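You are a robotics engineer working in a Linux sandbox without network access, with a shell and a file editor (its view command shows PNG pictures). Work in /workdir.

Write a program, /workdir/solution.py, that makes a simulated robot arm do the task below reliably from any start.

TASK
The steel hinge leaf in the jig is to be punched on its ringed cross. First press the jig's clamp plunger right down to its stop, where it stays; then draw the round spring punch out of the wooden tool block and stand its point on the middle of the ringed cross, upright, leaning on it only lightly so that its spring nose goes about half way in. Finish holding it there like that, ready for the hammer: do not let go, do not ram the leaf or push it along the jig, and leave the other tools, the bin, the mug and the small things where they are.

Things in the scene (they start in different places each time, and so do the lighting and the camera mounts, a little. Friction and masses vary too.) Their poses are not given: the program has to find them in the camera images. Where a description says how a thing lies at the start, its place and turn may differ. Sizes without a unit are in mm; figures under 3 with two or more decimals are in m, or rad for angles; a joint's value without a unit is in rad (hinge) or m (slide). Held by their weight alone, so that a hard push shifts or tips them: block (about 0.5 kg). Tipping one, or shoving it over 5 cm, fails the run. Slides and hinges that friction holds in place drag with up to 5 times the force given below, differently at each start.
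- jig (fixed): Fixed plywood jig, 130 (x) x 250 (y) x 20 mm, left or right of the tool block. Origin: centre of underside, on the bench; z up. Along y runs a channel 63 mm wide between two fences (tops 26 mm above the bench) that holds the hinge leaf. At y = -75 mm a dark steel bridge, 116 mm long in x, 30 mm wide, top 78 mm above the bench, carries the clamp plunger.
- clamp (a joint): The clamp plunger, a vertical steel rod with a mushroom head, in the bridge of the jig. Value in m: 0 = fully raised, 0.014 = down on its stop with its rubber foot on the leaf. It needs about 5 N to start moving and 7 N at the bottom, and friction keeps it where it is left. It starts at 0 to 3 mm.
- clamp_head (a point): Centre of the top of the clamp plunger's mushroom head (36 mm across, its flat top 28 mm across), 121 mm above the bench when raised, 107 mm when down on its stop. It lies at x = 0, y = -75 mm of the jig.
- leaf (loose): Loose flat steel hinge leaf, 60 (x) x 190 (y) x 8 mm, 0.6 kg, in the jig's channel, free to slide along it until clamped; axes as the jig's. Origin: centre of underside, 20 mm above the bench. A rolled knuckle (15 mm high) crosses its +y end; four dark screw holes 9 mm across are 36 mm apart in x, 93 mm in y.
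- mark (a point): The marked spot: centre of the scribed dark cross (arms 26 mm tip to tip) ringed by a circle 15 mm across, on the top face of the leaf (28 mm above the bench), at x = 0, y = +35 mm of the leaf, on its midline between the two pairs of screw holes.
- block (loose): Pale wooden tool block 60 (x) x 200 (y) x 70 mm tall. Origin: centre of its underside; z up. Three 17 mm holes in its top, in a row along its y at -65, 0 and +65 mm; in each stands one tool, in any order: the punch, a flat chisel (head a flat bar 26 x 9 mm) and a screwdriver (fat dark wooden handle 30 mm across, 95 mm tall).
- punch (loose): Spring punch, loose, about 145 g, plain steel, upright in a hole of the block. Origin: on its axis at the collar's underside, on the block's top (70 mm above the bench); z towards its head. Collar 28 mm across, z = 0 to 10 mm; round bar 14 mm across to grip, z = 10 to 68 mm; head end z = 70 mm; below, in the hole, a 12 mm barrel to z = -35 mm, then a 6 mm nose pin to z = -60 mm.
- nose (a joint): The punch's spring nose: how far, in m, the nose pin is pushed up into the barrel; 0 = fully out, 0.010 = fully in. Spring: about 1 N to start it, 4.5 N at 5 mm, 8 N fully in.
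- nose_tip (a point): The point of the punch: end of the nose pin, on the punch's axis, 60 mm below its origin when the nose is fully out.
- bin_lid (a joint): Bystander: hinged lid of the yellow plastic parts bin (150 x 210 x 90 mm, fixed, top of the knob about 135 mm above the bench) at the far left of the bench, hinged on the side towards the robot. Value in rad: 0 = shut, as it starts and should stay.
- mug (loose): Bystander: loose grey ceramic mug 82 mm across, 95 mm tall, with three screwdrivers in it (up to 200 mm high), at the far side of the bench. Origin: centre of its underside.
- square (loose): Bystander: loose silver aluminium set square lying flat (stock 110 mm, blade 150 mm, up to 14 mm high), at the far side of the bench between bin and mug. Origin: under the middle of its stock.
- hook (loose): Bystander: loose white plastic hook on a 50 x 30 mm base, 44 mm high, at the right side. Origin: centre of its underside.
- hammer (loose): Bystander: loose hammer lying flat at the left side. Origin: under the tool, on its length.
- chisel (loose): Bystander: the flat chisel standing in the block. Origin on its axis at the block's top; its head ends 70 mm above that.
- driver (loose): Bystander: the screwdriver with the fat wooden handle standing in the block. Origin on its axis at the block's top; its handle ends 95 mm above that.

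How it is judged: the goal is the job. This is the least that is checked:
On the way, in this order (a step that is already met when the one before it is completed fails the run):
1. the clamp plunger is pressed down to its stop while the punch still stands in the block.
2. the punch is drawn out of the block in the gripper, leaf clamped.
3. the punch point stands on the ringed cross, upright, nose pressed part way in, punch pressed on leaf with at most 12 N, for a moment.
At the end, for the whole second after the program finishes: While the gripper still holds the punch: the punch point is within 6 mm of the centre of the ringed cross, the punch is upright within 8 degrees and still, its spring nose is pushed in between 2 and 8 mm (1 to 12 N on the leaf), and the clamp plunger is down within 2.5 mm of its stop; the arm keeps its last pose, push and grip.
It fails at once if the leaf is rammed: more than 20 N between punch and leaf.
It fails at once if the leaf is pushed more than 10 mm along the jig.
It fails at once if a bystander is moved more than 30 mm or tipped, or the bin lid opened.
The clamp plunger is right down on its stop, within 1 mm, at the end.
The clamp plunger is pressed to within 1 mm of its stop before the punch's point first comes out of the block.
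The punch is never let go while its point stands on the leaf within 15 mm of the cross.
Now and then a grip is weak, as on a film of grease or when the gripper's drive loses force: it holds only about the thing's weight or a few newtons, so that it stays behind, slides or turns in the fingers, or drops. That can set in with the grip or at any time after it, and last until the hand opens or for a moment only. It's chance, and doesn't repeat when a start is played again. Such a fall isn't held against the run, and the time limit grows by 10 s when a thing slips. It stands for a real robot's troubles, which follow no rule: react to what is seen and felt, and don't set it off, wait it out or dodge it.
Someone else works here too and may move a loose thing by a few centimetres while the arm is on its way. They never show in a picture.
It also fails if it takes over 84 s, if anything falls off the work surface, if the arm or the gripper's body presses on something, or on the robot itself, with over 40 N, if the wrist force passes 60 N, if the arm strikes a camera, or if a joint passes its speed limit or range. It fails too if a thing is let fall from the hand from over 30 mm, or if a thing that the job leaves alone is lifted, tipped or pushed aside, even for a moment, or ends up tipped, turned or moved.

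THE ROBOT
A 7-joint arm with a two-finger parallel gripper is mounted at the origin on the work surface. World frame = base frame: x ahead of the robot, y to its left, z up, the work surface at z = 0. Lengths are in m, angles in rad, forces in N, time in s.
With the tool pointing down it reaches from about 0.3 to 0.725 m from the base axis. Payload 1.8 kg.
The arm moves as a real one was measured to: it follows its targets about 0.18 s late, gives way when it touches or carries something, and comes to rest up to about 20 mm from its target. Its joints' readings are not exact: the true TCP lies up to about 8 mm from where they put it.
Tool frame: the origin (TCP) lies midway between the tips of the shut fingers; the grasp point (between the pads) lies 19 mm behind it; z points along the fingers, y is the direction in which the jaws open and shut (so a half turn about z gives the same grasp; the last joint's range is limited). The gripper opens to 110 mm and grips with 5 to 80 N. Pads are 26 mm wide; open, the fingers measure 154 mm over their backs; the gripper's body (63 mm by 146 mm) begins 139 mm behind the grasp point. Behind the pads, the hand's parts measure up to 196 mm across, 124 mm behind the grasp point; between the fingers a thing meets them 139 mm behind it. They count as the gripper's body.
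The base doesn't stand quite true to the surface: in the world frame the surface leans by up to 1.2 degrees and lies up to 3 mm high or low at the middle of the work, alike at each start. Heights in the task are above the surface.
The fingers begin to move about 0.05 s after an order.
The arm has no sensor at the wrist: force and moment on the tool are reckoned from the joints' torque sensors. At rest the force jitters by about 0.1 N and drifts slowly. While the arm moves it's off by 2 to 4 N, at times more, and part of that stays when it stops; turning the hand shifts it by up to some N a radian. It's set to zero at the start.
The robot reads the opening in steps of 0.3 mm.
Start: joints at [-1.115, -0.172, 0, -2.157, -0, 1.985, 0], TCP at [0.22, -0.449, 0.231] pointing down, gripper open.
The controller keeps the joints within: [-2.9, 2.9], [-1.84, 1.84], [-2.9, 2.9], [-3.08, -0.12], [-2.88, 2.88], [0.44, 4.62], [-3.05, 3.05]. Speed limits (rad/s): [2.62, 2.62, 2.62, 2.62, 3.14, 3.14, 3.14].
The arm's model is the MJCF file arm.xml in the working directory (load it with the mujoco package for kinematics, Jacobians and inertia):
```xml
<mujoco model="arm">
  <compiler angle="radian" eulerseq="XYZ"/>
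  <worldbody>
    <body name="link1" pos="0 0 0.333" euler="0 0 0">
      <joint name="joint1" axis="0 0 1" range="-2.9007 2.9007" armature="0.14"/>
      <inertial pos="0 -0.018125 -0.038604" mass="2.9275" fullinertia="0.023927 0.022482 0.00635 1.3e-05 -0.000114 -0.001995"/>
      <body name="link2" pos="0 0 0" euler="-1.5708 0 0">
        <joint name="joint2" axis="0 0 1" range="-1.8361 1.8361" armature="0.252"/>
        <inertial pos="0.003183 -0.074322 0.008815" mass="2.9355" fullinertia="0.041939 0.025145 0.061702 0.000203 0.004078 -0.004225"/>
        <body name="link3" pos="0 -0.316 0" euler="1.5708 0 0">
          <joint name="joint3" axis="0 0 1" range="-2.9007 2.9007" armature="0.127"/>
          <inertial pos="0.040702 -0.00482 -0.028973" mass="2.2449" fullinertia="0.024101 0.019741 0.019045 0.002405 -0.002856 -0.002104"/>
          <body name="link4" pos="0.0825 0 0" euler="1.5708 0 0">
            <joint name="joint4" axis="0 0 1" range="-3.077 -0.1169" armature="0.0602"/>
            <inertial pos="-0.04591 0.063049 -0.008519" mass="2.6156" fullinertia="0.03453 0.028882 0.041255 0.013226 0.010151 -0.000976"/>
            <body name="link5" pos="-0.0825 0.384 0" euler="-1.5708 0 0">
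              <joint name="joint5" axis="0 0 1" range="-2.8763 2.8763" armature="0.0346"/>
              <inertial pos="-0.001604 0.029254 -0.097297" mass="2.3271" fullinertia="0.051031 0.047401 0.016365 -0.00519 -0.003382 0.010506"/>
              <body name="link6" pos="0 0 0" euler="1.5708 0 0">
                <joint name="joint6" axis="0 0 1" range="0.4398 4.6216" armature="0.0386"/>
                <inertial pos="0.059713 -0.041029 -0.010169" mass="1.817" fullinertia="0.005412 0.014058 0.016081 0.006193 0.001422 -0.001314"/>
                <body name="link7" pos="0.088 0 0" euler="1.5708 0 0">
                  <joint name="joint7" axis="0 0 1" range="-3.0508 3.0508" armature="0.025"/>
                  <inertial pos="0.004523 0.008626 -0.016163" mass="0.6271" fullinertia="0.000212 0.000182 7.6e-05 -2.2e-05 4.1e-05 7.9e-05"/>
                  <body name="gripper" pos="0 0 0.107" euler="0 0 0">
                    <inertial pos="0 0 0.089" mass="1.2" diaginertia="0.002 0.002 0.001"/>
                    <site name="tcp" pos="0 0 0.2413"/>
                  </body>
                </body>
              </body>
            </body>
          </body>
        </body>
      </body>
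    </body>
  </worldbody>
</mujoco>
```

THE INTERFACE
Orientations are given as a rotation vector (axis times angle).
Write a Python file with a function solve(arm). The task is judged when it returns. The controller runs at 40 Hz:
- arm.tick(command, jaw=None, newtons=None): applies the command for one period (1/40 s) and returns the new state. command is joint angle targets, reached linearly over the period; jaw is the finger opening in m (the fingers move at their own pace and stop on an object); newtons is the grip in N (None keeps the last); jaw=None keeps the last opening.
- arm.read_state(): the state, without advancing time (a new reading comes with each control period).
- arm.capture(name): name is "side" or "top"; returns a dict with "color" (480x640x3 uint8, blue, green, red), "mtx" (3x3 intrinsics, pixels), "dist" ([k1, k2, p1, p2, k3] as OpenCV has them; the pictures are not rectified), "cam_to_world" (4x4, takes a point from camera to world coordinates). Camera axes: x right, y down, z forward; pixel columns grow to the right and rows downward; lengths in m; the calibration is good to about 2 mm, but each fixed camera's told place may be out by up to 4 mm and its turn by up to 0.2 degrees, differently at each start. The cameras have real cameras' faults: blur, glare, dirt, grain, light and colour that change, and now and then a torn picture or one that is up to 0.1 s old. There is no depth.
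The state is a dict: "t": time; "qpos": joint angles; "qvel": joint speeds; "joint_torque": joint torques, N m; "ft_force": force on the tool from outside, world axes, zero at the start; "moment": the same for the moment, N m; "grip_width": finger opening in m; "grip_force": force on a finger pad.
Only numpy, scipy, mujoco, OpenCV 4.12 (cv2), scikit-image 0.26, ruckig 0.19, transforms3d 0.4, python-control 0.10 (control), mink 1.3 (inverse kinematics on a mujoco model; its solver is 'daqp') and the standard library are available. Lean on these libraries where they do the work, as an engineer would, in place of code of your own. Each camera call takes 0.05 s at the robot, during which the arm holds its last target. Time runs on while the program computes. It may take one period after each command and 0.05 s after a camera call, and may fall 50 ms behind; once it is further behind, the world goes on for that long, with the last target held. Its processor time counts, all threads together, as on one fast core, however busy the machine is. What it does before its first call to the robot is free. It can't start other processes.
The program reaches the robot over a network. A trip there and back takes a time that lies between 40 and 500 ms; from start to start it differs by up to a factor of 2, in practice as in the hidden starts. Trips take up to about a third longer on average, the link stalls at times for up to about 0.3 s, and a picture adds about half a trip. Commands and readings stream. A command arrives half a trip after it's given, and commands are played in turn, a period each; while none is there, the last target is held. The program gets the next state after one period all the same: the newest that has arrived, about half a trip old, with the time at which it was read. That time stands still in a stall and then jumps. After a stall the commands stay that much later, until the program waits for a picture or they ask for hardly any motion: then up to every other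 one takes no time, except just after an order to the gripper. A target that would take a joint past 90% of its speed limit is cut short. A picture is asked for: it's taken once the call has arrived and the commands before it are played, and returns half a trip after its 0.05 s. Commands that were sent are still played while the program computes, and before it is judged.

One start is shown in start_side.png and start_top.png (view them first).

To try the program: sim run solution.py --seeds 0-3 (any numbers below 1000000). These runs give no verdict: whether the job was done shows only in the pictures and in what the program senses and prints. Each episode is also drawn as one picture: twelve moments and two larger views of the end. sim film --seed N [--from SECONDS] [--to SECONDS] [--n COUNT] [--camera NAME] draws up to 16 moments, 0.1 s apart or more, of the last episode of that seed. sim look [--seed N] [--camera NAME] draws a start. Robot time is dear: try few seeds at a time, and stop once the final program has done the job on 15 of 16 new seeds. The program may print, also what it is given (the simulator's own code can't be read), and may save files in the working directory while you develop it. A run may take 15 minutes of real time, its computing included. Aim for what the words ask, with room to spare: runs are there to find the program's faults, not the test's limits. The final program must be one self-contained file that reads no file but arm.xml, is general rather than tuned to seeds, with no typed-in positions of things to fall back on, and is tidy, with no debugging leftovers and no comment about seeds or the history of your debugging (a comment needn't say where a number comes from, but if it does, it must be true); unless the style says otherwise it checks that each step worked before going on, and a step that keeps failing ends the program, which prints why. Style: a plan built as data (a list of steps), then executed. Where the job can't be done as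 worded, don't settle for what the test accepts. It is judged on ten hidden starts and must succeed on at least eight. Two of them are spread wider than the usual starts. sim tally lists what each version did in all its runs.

View /workdir/start_side.png

View /workdir/start_top.png

```bash
cd /workdir; ls -la; sim --help; sim run --help; sim look --help; sim film --help; nproc
```

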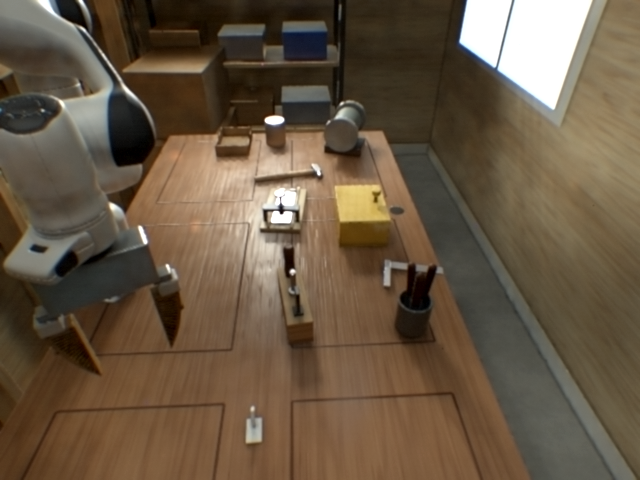

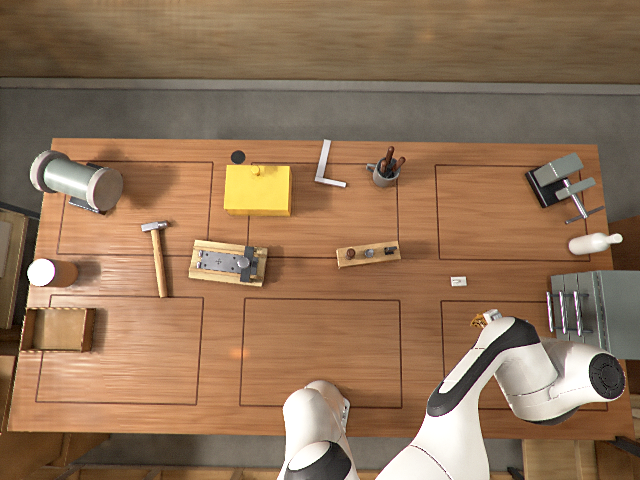

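```text
total 844
drwxr-xr-x  3 agent agent   4096 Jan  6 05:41 .
drwxr-xr-x 23 root  root    4096 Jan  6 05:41 ..
-rw-r--r--  1 agent agent   2518 Jan  1  1970 arm.xml
drwxr-xr-x  2 agent agent   4096 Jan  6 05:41 pics
-rw-r--r--  1 agent agent 345833 Jan  1  1970 start_side.png
-rw-r--r--  1 agent agent 499296 Jan  1  1970 start_top.png
usage: sim [-h] {run,look,film,tally} ...

positional arguments:
  {run,look,film,tally}

options:
  -h, --help            show this help message and exit
usage: sim run [-h] [--seeds SEEDS] [--film] program

positional arguments:
  program

options:
  -h, --help     show this help message and exit
  --seeds SEEDS
  --film
usage: sim look [-h] [--seed SEED] [--camera CAMERA]

options:
  -h, --help       show this help message and exit
  --seed SEED
  --camera CAMERA
usage: sim film [-h] [--seed SEED] [--from START] [--to STOP] [--n N]
                [--camera CAMERA]

options:
  -h, --help       show this help message and exit
  --seed SEED
  --from START
  --to STOP
  --n N
  --camera CAMERA
4
```

```bash
cd /workdir; mkdir -p d; cat > grab.py <<'E'
import numpy as np, pickle, time, os
def solve(arm):
    s=arm.read_state(); print(s)
    out=[]
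    for i in range(3):
        for n in ("top","side"):
            c=arm.capture(n); out.append((n,c)); print(n,arm.read_state()['t'])
    for n,c in out[:2]: print(n,c['mtx'],c['dist'],c['cam_to_world'],c.keys())
    k=len([f for f in os.listdir('d') if f.startswith('g')])
    pickle.dump(out,open(f'd/g{k}.pkl','wb'))
E
time sim run grab.py --seeds 0-1; ls d pics; sim look --seed 2; sim tally
```

```text
seed 0: ran (2.03 s)
  peaks (forces smoothed over 0.04 s; joint_speed as a share of its limit): {'wrist_N': 0.06, 'joint_speed': 0.0}
  printed:
    {'t': 0.0, 'qpos': array([-1.11500990e+00, -1.63003325e-01,  1.87401752e-05, -2.15602885e+00,
            3.20949036e-06,  1.98543887e+00,  1.86184215e-05]), 'qvel': array([-0.00275298, -0.00030175, -0.00183236,  0.00036794,  0.00121013,
            0.00379731, -0.00028891]), 'joint_torque': array([  0.39266632, -28.437715  ,   0.34492805,  25.79396298,
             0.77053403,   2.79314473,  -0.04499386]), 'ft_force': array([0., 0., 0.]), 'moment': array([-0.00259733, -0.00168005, -0.0039068 ]), 'grip_force': 0.0, 'grip_width': 0.11042199999999999}
    top 0.0917
    side 0.2083
    top 0.3583
    side 0.475
    top 0.6
    side 0.7167
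    top [[366.35   0.   321.98]
     [  0.   366.46 233.03]
     [  0.     0.     1.  ]] [-0.0326   0.03686 -0.00016 -0.00024 -0.01284] [[ 0.02445967 -0.98240711  0.18514318  0.32581327]
     [-0.99966996 -0.02549101 -0.00319188  0.01443413]
     [ 0.00785521 -0.185004   -0.98270637  1.2287533 ]
     [ 0.          0.          0.          1.        ]] dict_keys(['color', 'mtx', 'dist', 'cam_to_world'])
    side [[425.88   0.   319.5 ]
     [  0.   425.88 239.5 ]
     [  0.     0.     1.  ]] [-0.05  0.06  0.    0.    0.  ] [[ 0.99618331 -0.07016758  0.05191643  0.48374846]
     [-0.08371497 -0.59967099  0.79585583 -0.91089481]
     [-0.0247105  -0.79716448 -0.60325631  0.78984604]
     [ 0.          0.          0.          1.        ]] dict_keys(['color', 'mtx', 'dist', 'cam_to_world'])
seed 1: ran (1.98 s)
  peaks (forces smoothed over 0.04 s; joint_speed as a share of its limit): {'wrist_N': 0.06, 'joint_speed': 0.0}
  printed:
    {'t': 0.0, 'qpos': array([-1.11499806e+00, -1.62992472e-01,  2.22532294e-06, -2.15604064e+00,
            6.55473636e-06,  1.98547019e+00, -4.78834198e-06]), 'qvel': array([-0.00236981,  0.00067137,  0.00316691,  0.00263479,  0.00153905,
            0.00180833,  0.0004618 ]), 'joint_torque': array([  0.3954947 , -28.41666916,   0.35504555,  25.8190157 ,
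             0.7892814 ,   2.80122781,  -0.04532338]), 'ft_force': array([0., 0., 0.]), 'moment': array([ 0.00385526, -0.00882067,  0.00260968]), 'grip_force': 0.0, 'grip_width': 0.11042199999999999}
    top 0.0833
    side 0.2167
    top 0.3167
    side 0.4417
    top 0.55
    side 0.6667
    top [[366.35   0.   321.98]
     [  0.   366.46 233.03]
     [  0.     0.     1.  ]] [-0.0326   0.03686 -0.00016 -0.00024 -0.01284] [[-0.12317425 -0.97385156  0.19089591  0.32740352]
     [-0.99236661  0.11969862 -0.02967755  0.03427864]
     [ 0.00605155 -0.19309423 -0.98116155  1.21211222]
     [ 0.          0.          0.          1.        ]] dict_keys(['color', 'mtx', 'dist', 'cam_to_world'])
    side [[425.88   0.   319.5 ]
     [  0.   425.88 239.5 ]
     [  0.     0.     1.  ]] [-0.05  0.06  0.    0.    0.  ] [[ 0.99880748 -0.04247901  0.02406544  0.50010447]
     [-0.04451406 -0.58989539  0.80625177 -0.91327299]
     [-0.02005269 -0.80636156 -0.59108285  0.78519909]
     [ 0.          0.          0.          1.        ]] dict_keys(['color', 'mtx', 'dist', 'cam_to_world'])
2 run
d:
g0.pkl
g1.pkl

pics:
picture: /workdir/pics/look_1.png
version 1, grab.py: 2 runs, on seeds 0-1; peak wrist force 0 N, highest fall 0 mm, largest shift of a thing to be left alone 0 mm
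The program as it stands hasn't run.

real	0m8.579s
user	0m0.034s
sys	0m0.008s
```

```bash
cd /workdir; sed -i 's/print(s)//; s/; print(n,arm.read_state().*$//; /for n,c in out/d; s/s=arm.read_state(); /s=arm.read_state()/' grab.py; cat grab.py; sim run grab.py --seeds 2-13 | grep -v peaks; ls d pics
cat > mont.py <<'E'
import pickle,cv2,numpy as np
T=[];S=[]
for k in range(14):
    o=pickle.load(open(f'd/g{k}.pkl','rb'))
    T.append(o[0][1]['color'][120:360,130:510]);S.append(o[1][1]['color'][130:430,170:470])
T+= [T[0]*0]; S+=[S[0]*0]
cv2.imwrite('T.png',cv2.resize(np.vstack([np.hstack(T[i*3:i*3+3]) for i in range(5)]),None,fx=1.3,fy=1.3,interpolation=cv2.INTER_CUBIC))
cv2.imwrite('S.png',np.vstack([np.hstack(S[i*5:i*5+5]) for i in range(3)]))
E
python mont.py
```

View /workdir/T.png

View /workdir/S.png

```text
import numpy as np, pickle, time, os
def solve(arm):
    s=arm.read_state()
    out=[]
    for i in range(3):
        for n in ("top","side"):
            c=arm.capture(n); out.append((n,c))
    k=len([f for f in os.listdir('d') if f.startswith('g')])
    pickle.dump(out,open(f'd/g{k}.pkl','wb'))
seed 2: ran (2.11 s)
seed 3: ran (2.06 s)
seed 4: ran (1.99 s)
seed 5: ran (2.4 s)
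seed 6: ran (2.16 s)
seed 7: ran (2.0 s)
seed 8: ran (2.11 s)
seed 9: ran (2.02 s)
seed 10: ran (2.07 s)
seed 11: ran (1.99 s)
seed 12: ran (1.97 s)
seed 13: ran (2.05 s)
12 run
d:
g0.pkl
g1.pkl
g10.pkl
g11.pkl
g12.pkl
g13.pkl
g2.pkl
g3.pkl
g4.pkl
g5.pkl
g6.pkl
g7.pkl
g8.pkl
g9.pkl

pics:
look_1.png
```

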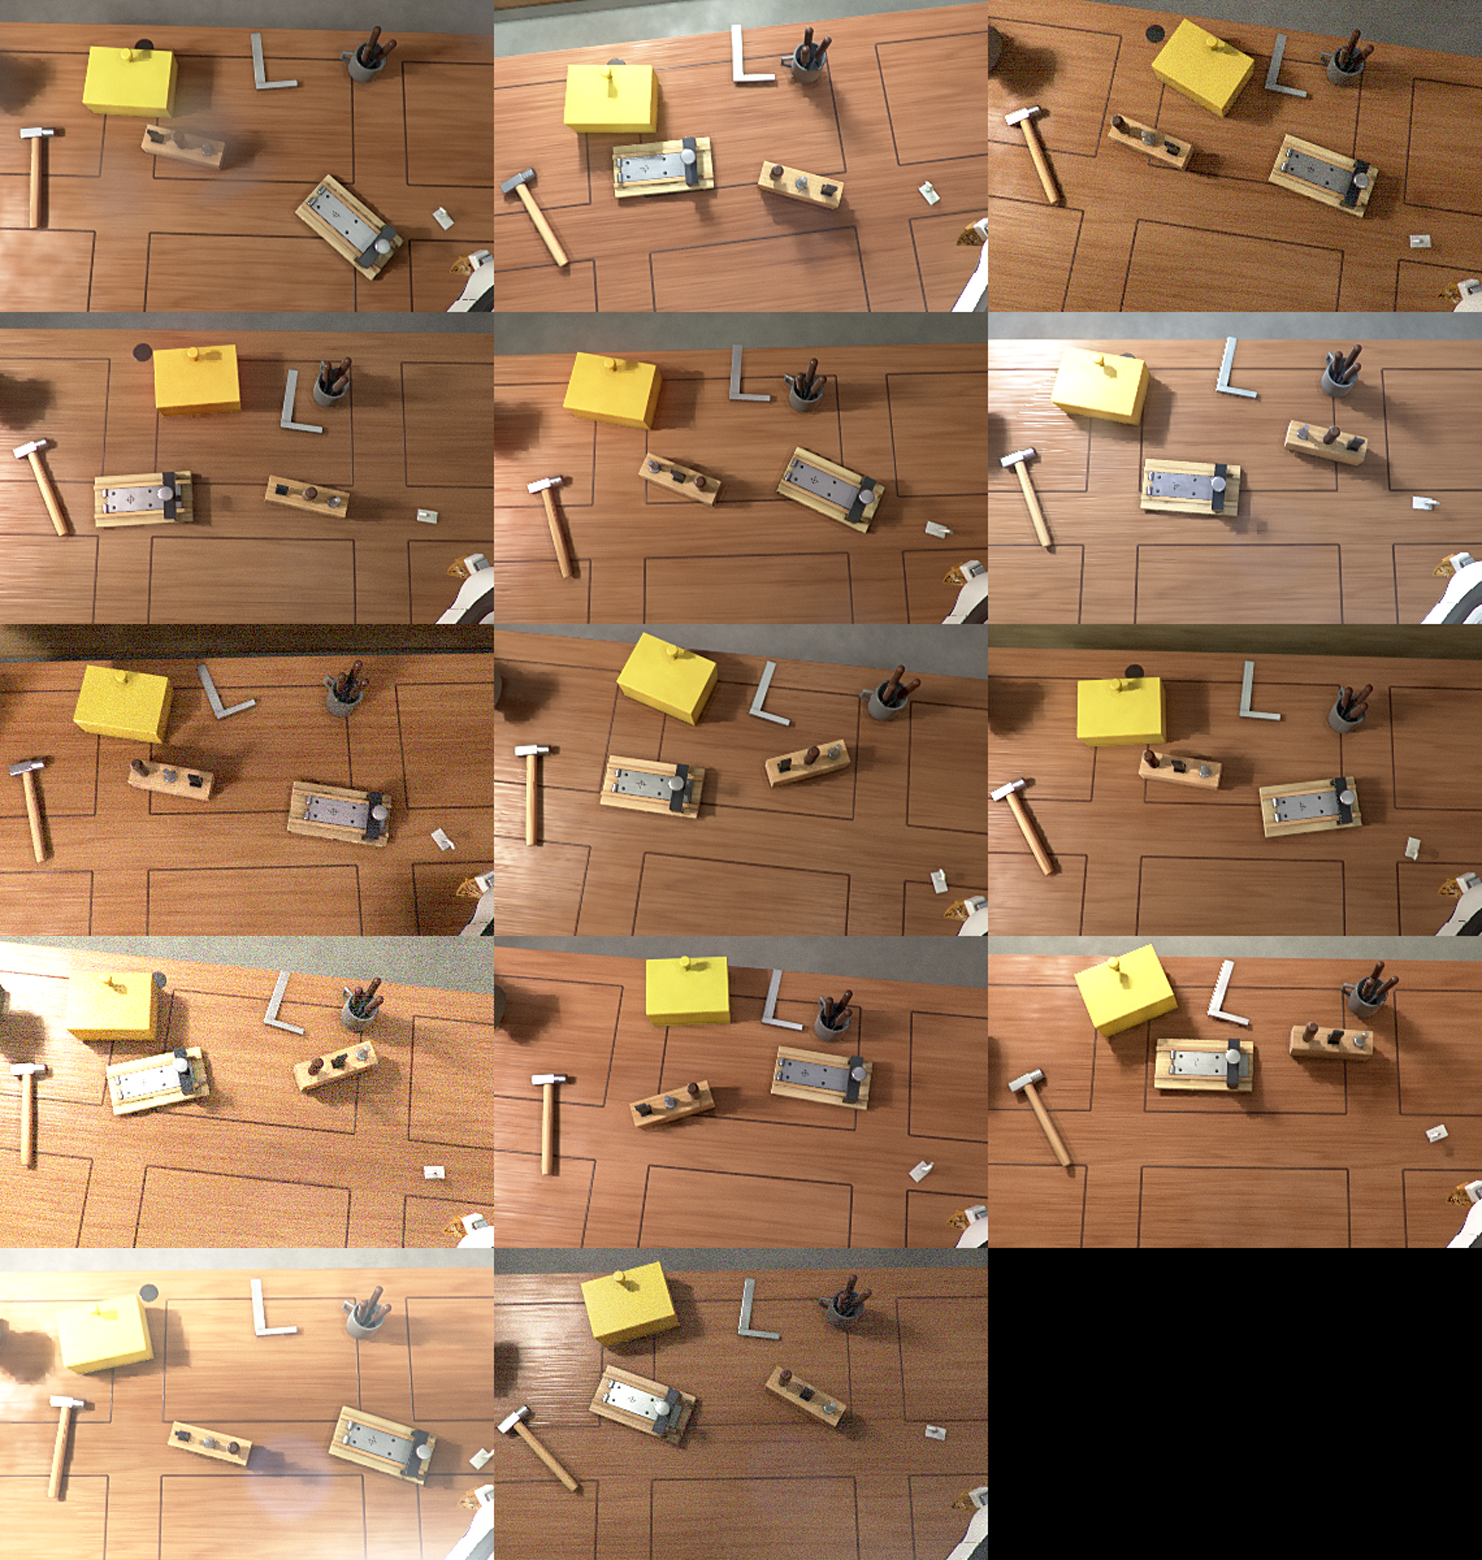

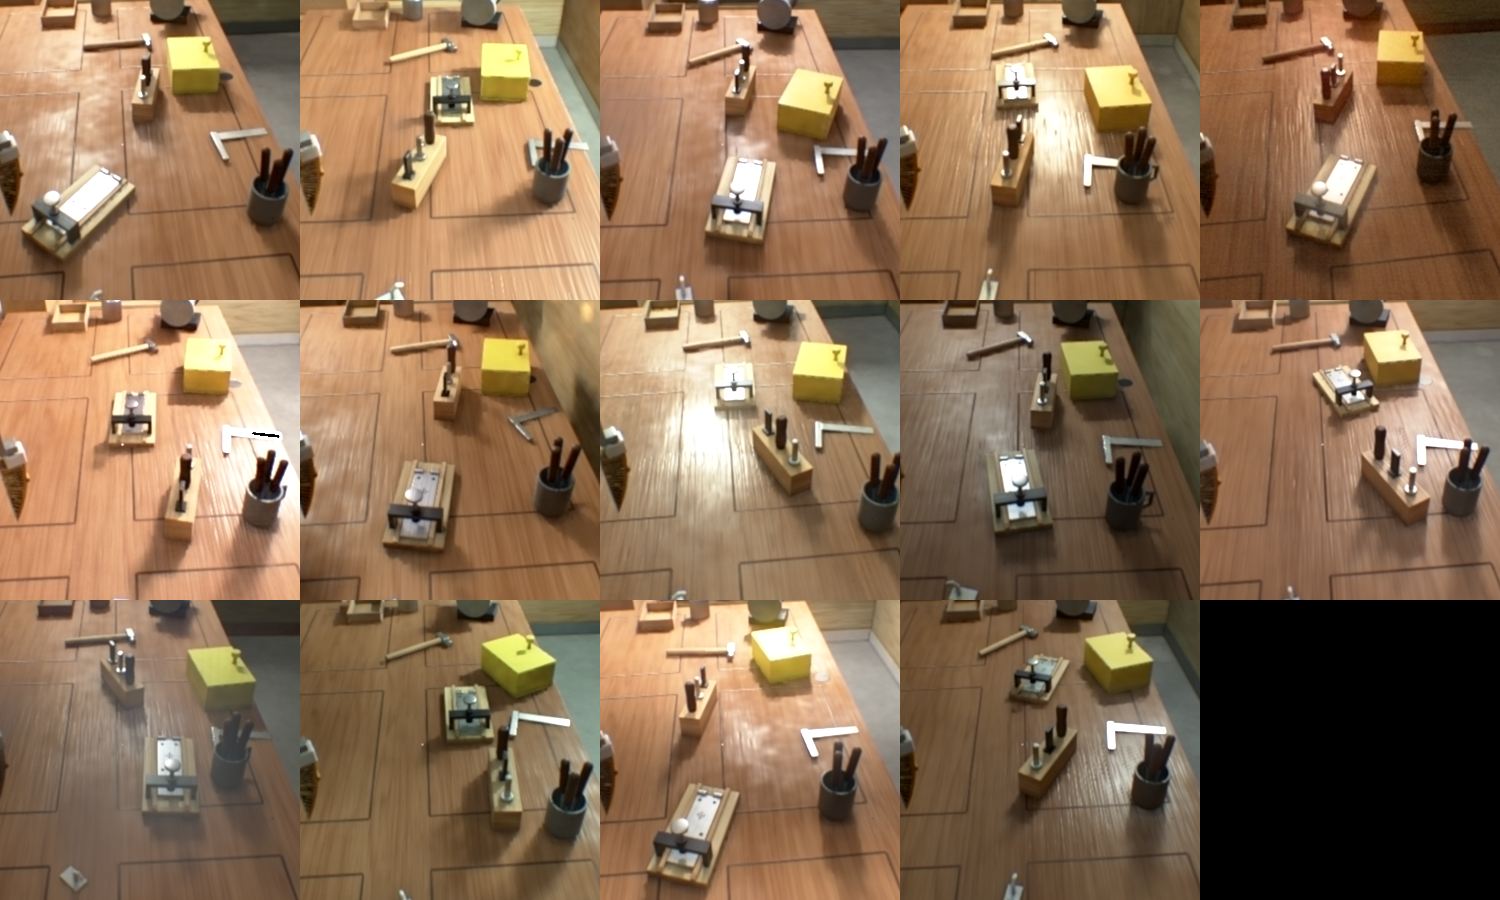

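```bash
cd /workdir; cat > z.py <<'E'
import pickle,cv2,numpy as np
def rect(c,z,x0,x1,y0,y1,res):
    X,Y=np.meshgrid(np.arange(x1,x0,-res),np.arange(y1,y0,-res),indexing='ij')
    P=np.stack([X,Y,X*0+z],-1).reshape(-1,3)
    T=np.linalg.inv(c['cam_to_world'])
    uv,_=cv2.projectPoints(P,cv2.Rodrigues(T[:3,:3])[0],T[:3,3],np.array(c['mtx']),np.array(c['dist']))
    uv=uv.reshape(*X.shape,2).astype('f4')
    return cv2.remap(c['color'],uv[...,0],uv[...,1],cv2.INTER_CUBIC)
R=[]
for k in [0,1,6,9,12,13]:
    o=pickle.load(open(f'd/g{k}.pkl','rb'))
    c=dict(o[0][1]); c['color']=np.mean([o[i][1]['color'] for i in (0,2,4)],0).astype('u1')
    R.append(rect(c,0.028,0.3,0.7,-0.45,0.45,0.001))
cv2.imwrite('T.png',np.vstack([np.hstack(R[i*2:i*2+2]) for i in range(3)]))
o=pickle.load(open(f'd/g1.pkl','rb'))
a=cv2.resize(o[0][1]['color'][210:290,210:410],None,fx=8,fy=8,interpolation=cv2.INTER_CUBIC)
o=pickle.load(open(f'd/g12.pkl','rb'))
b=cv2.resize(o[0][1]['color'][230:310,250:480],(1600,556),interpolation=cv2.INTER_CUBIC)
cv2.imwrite('S.png',np.vstack([a,b]))
E
python z.py
```

View /workdir/T.png

View /workdir/S.png

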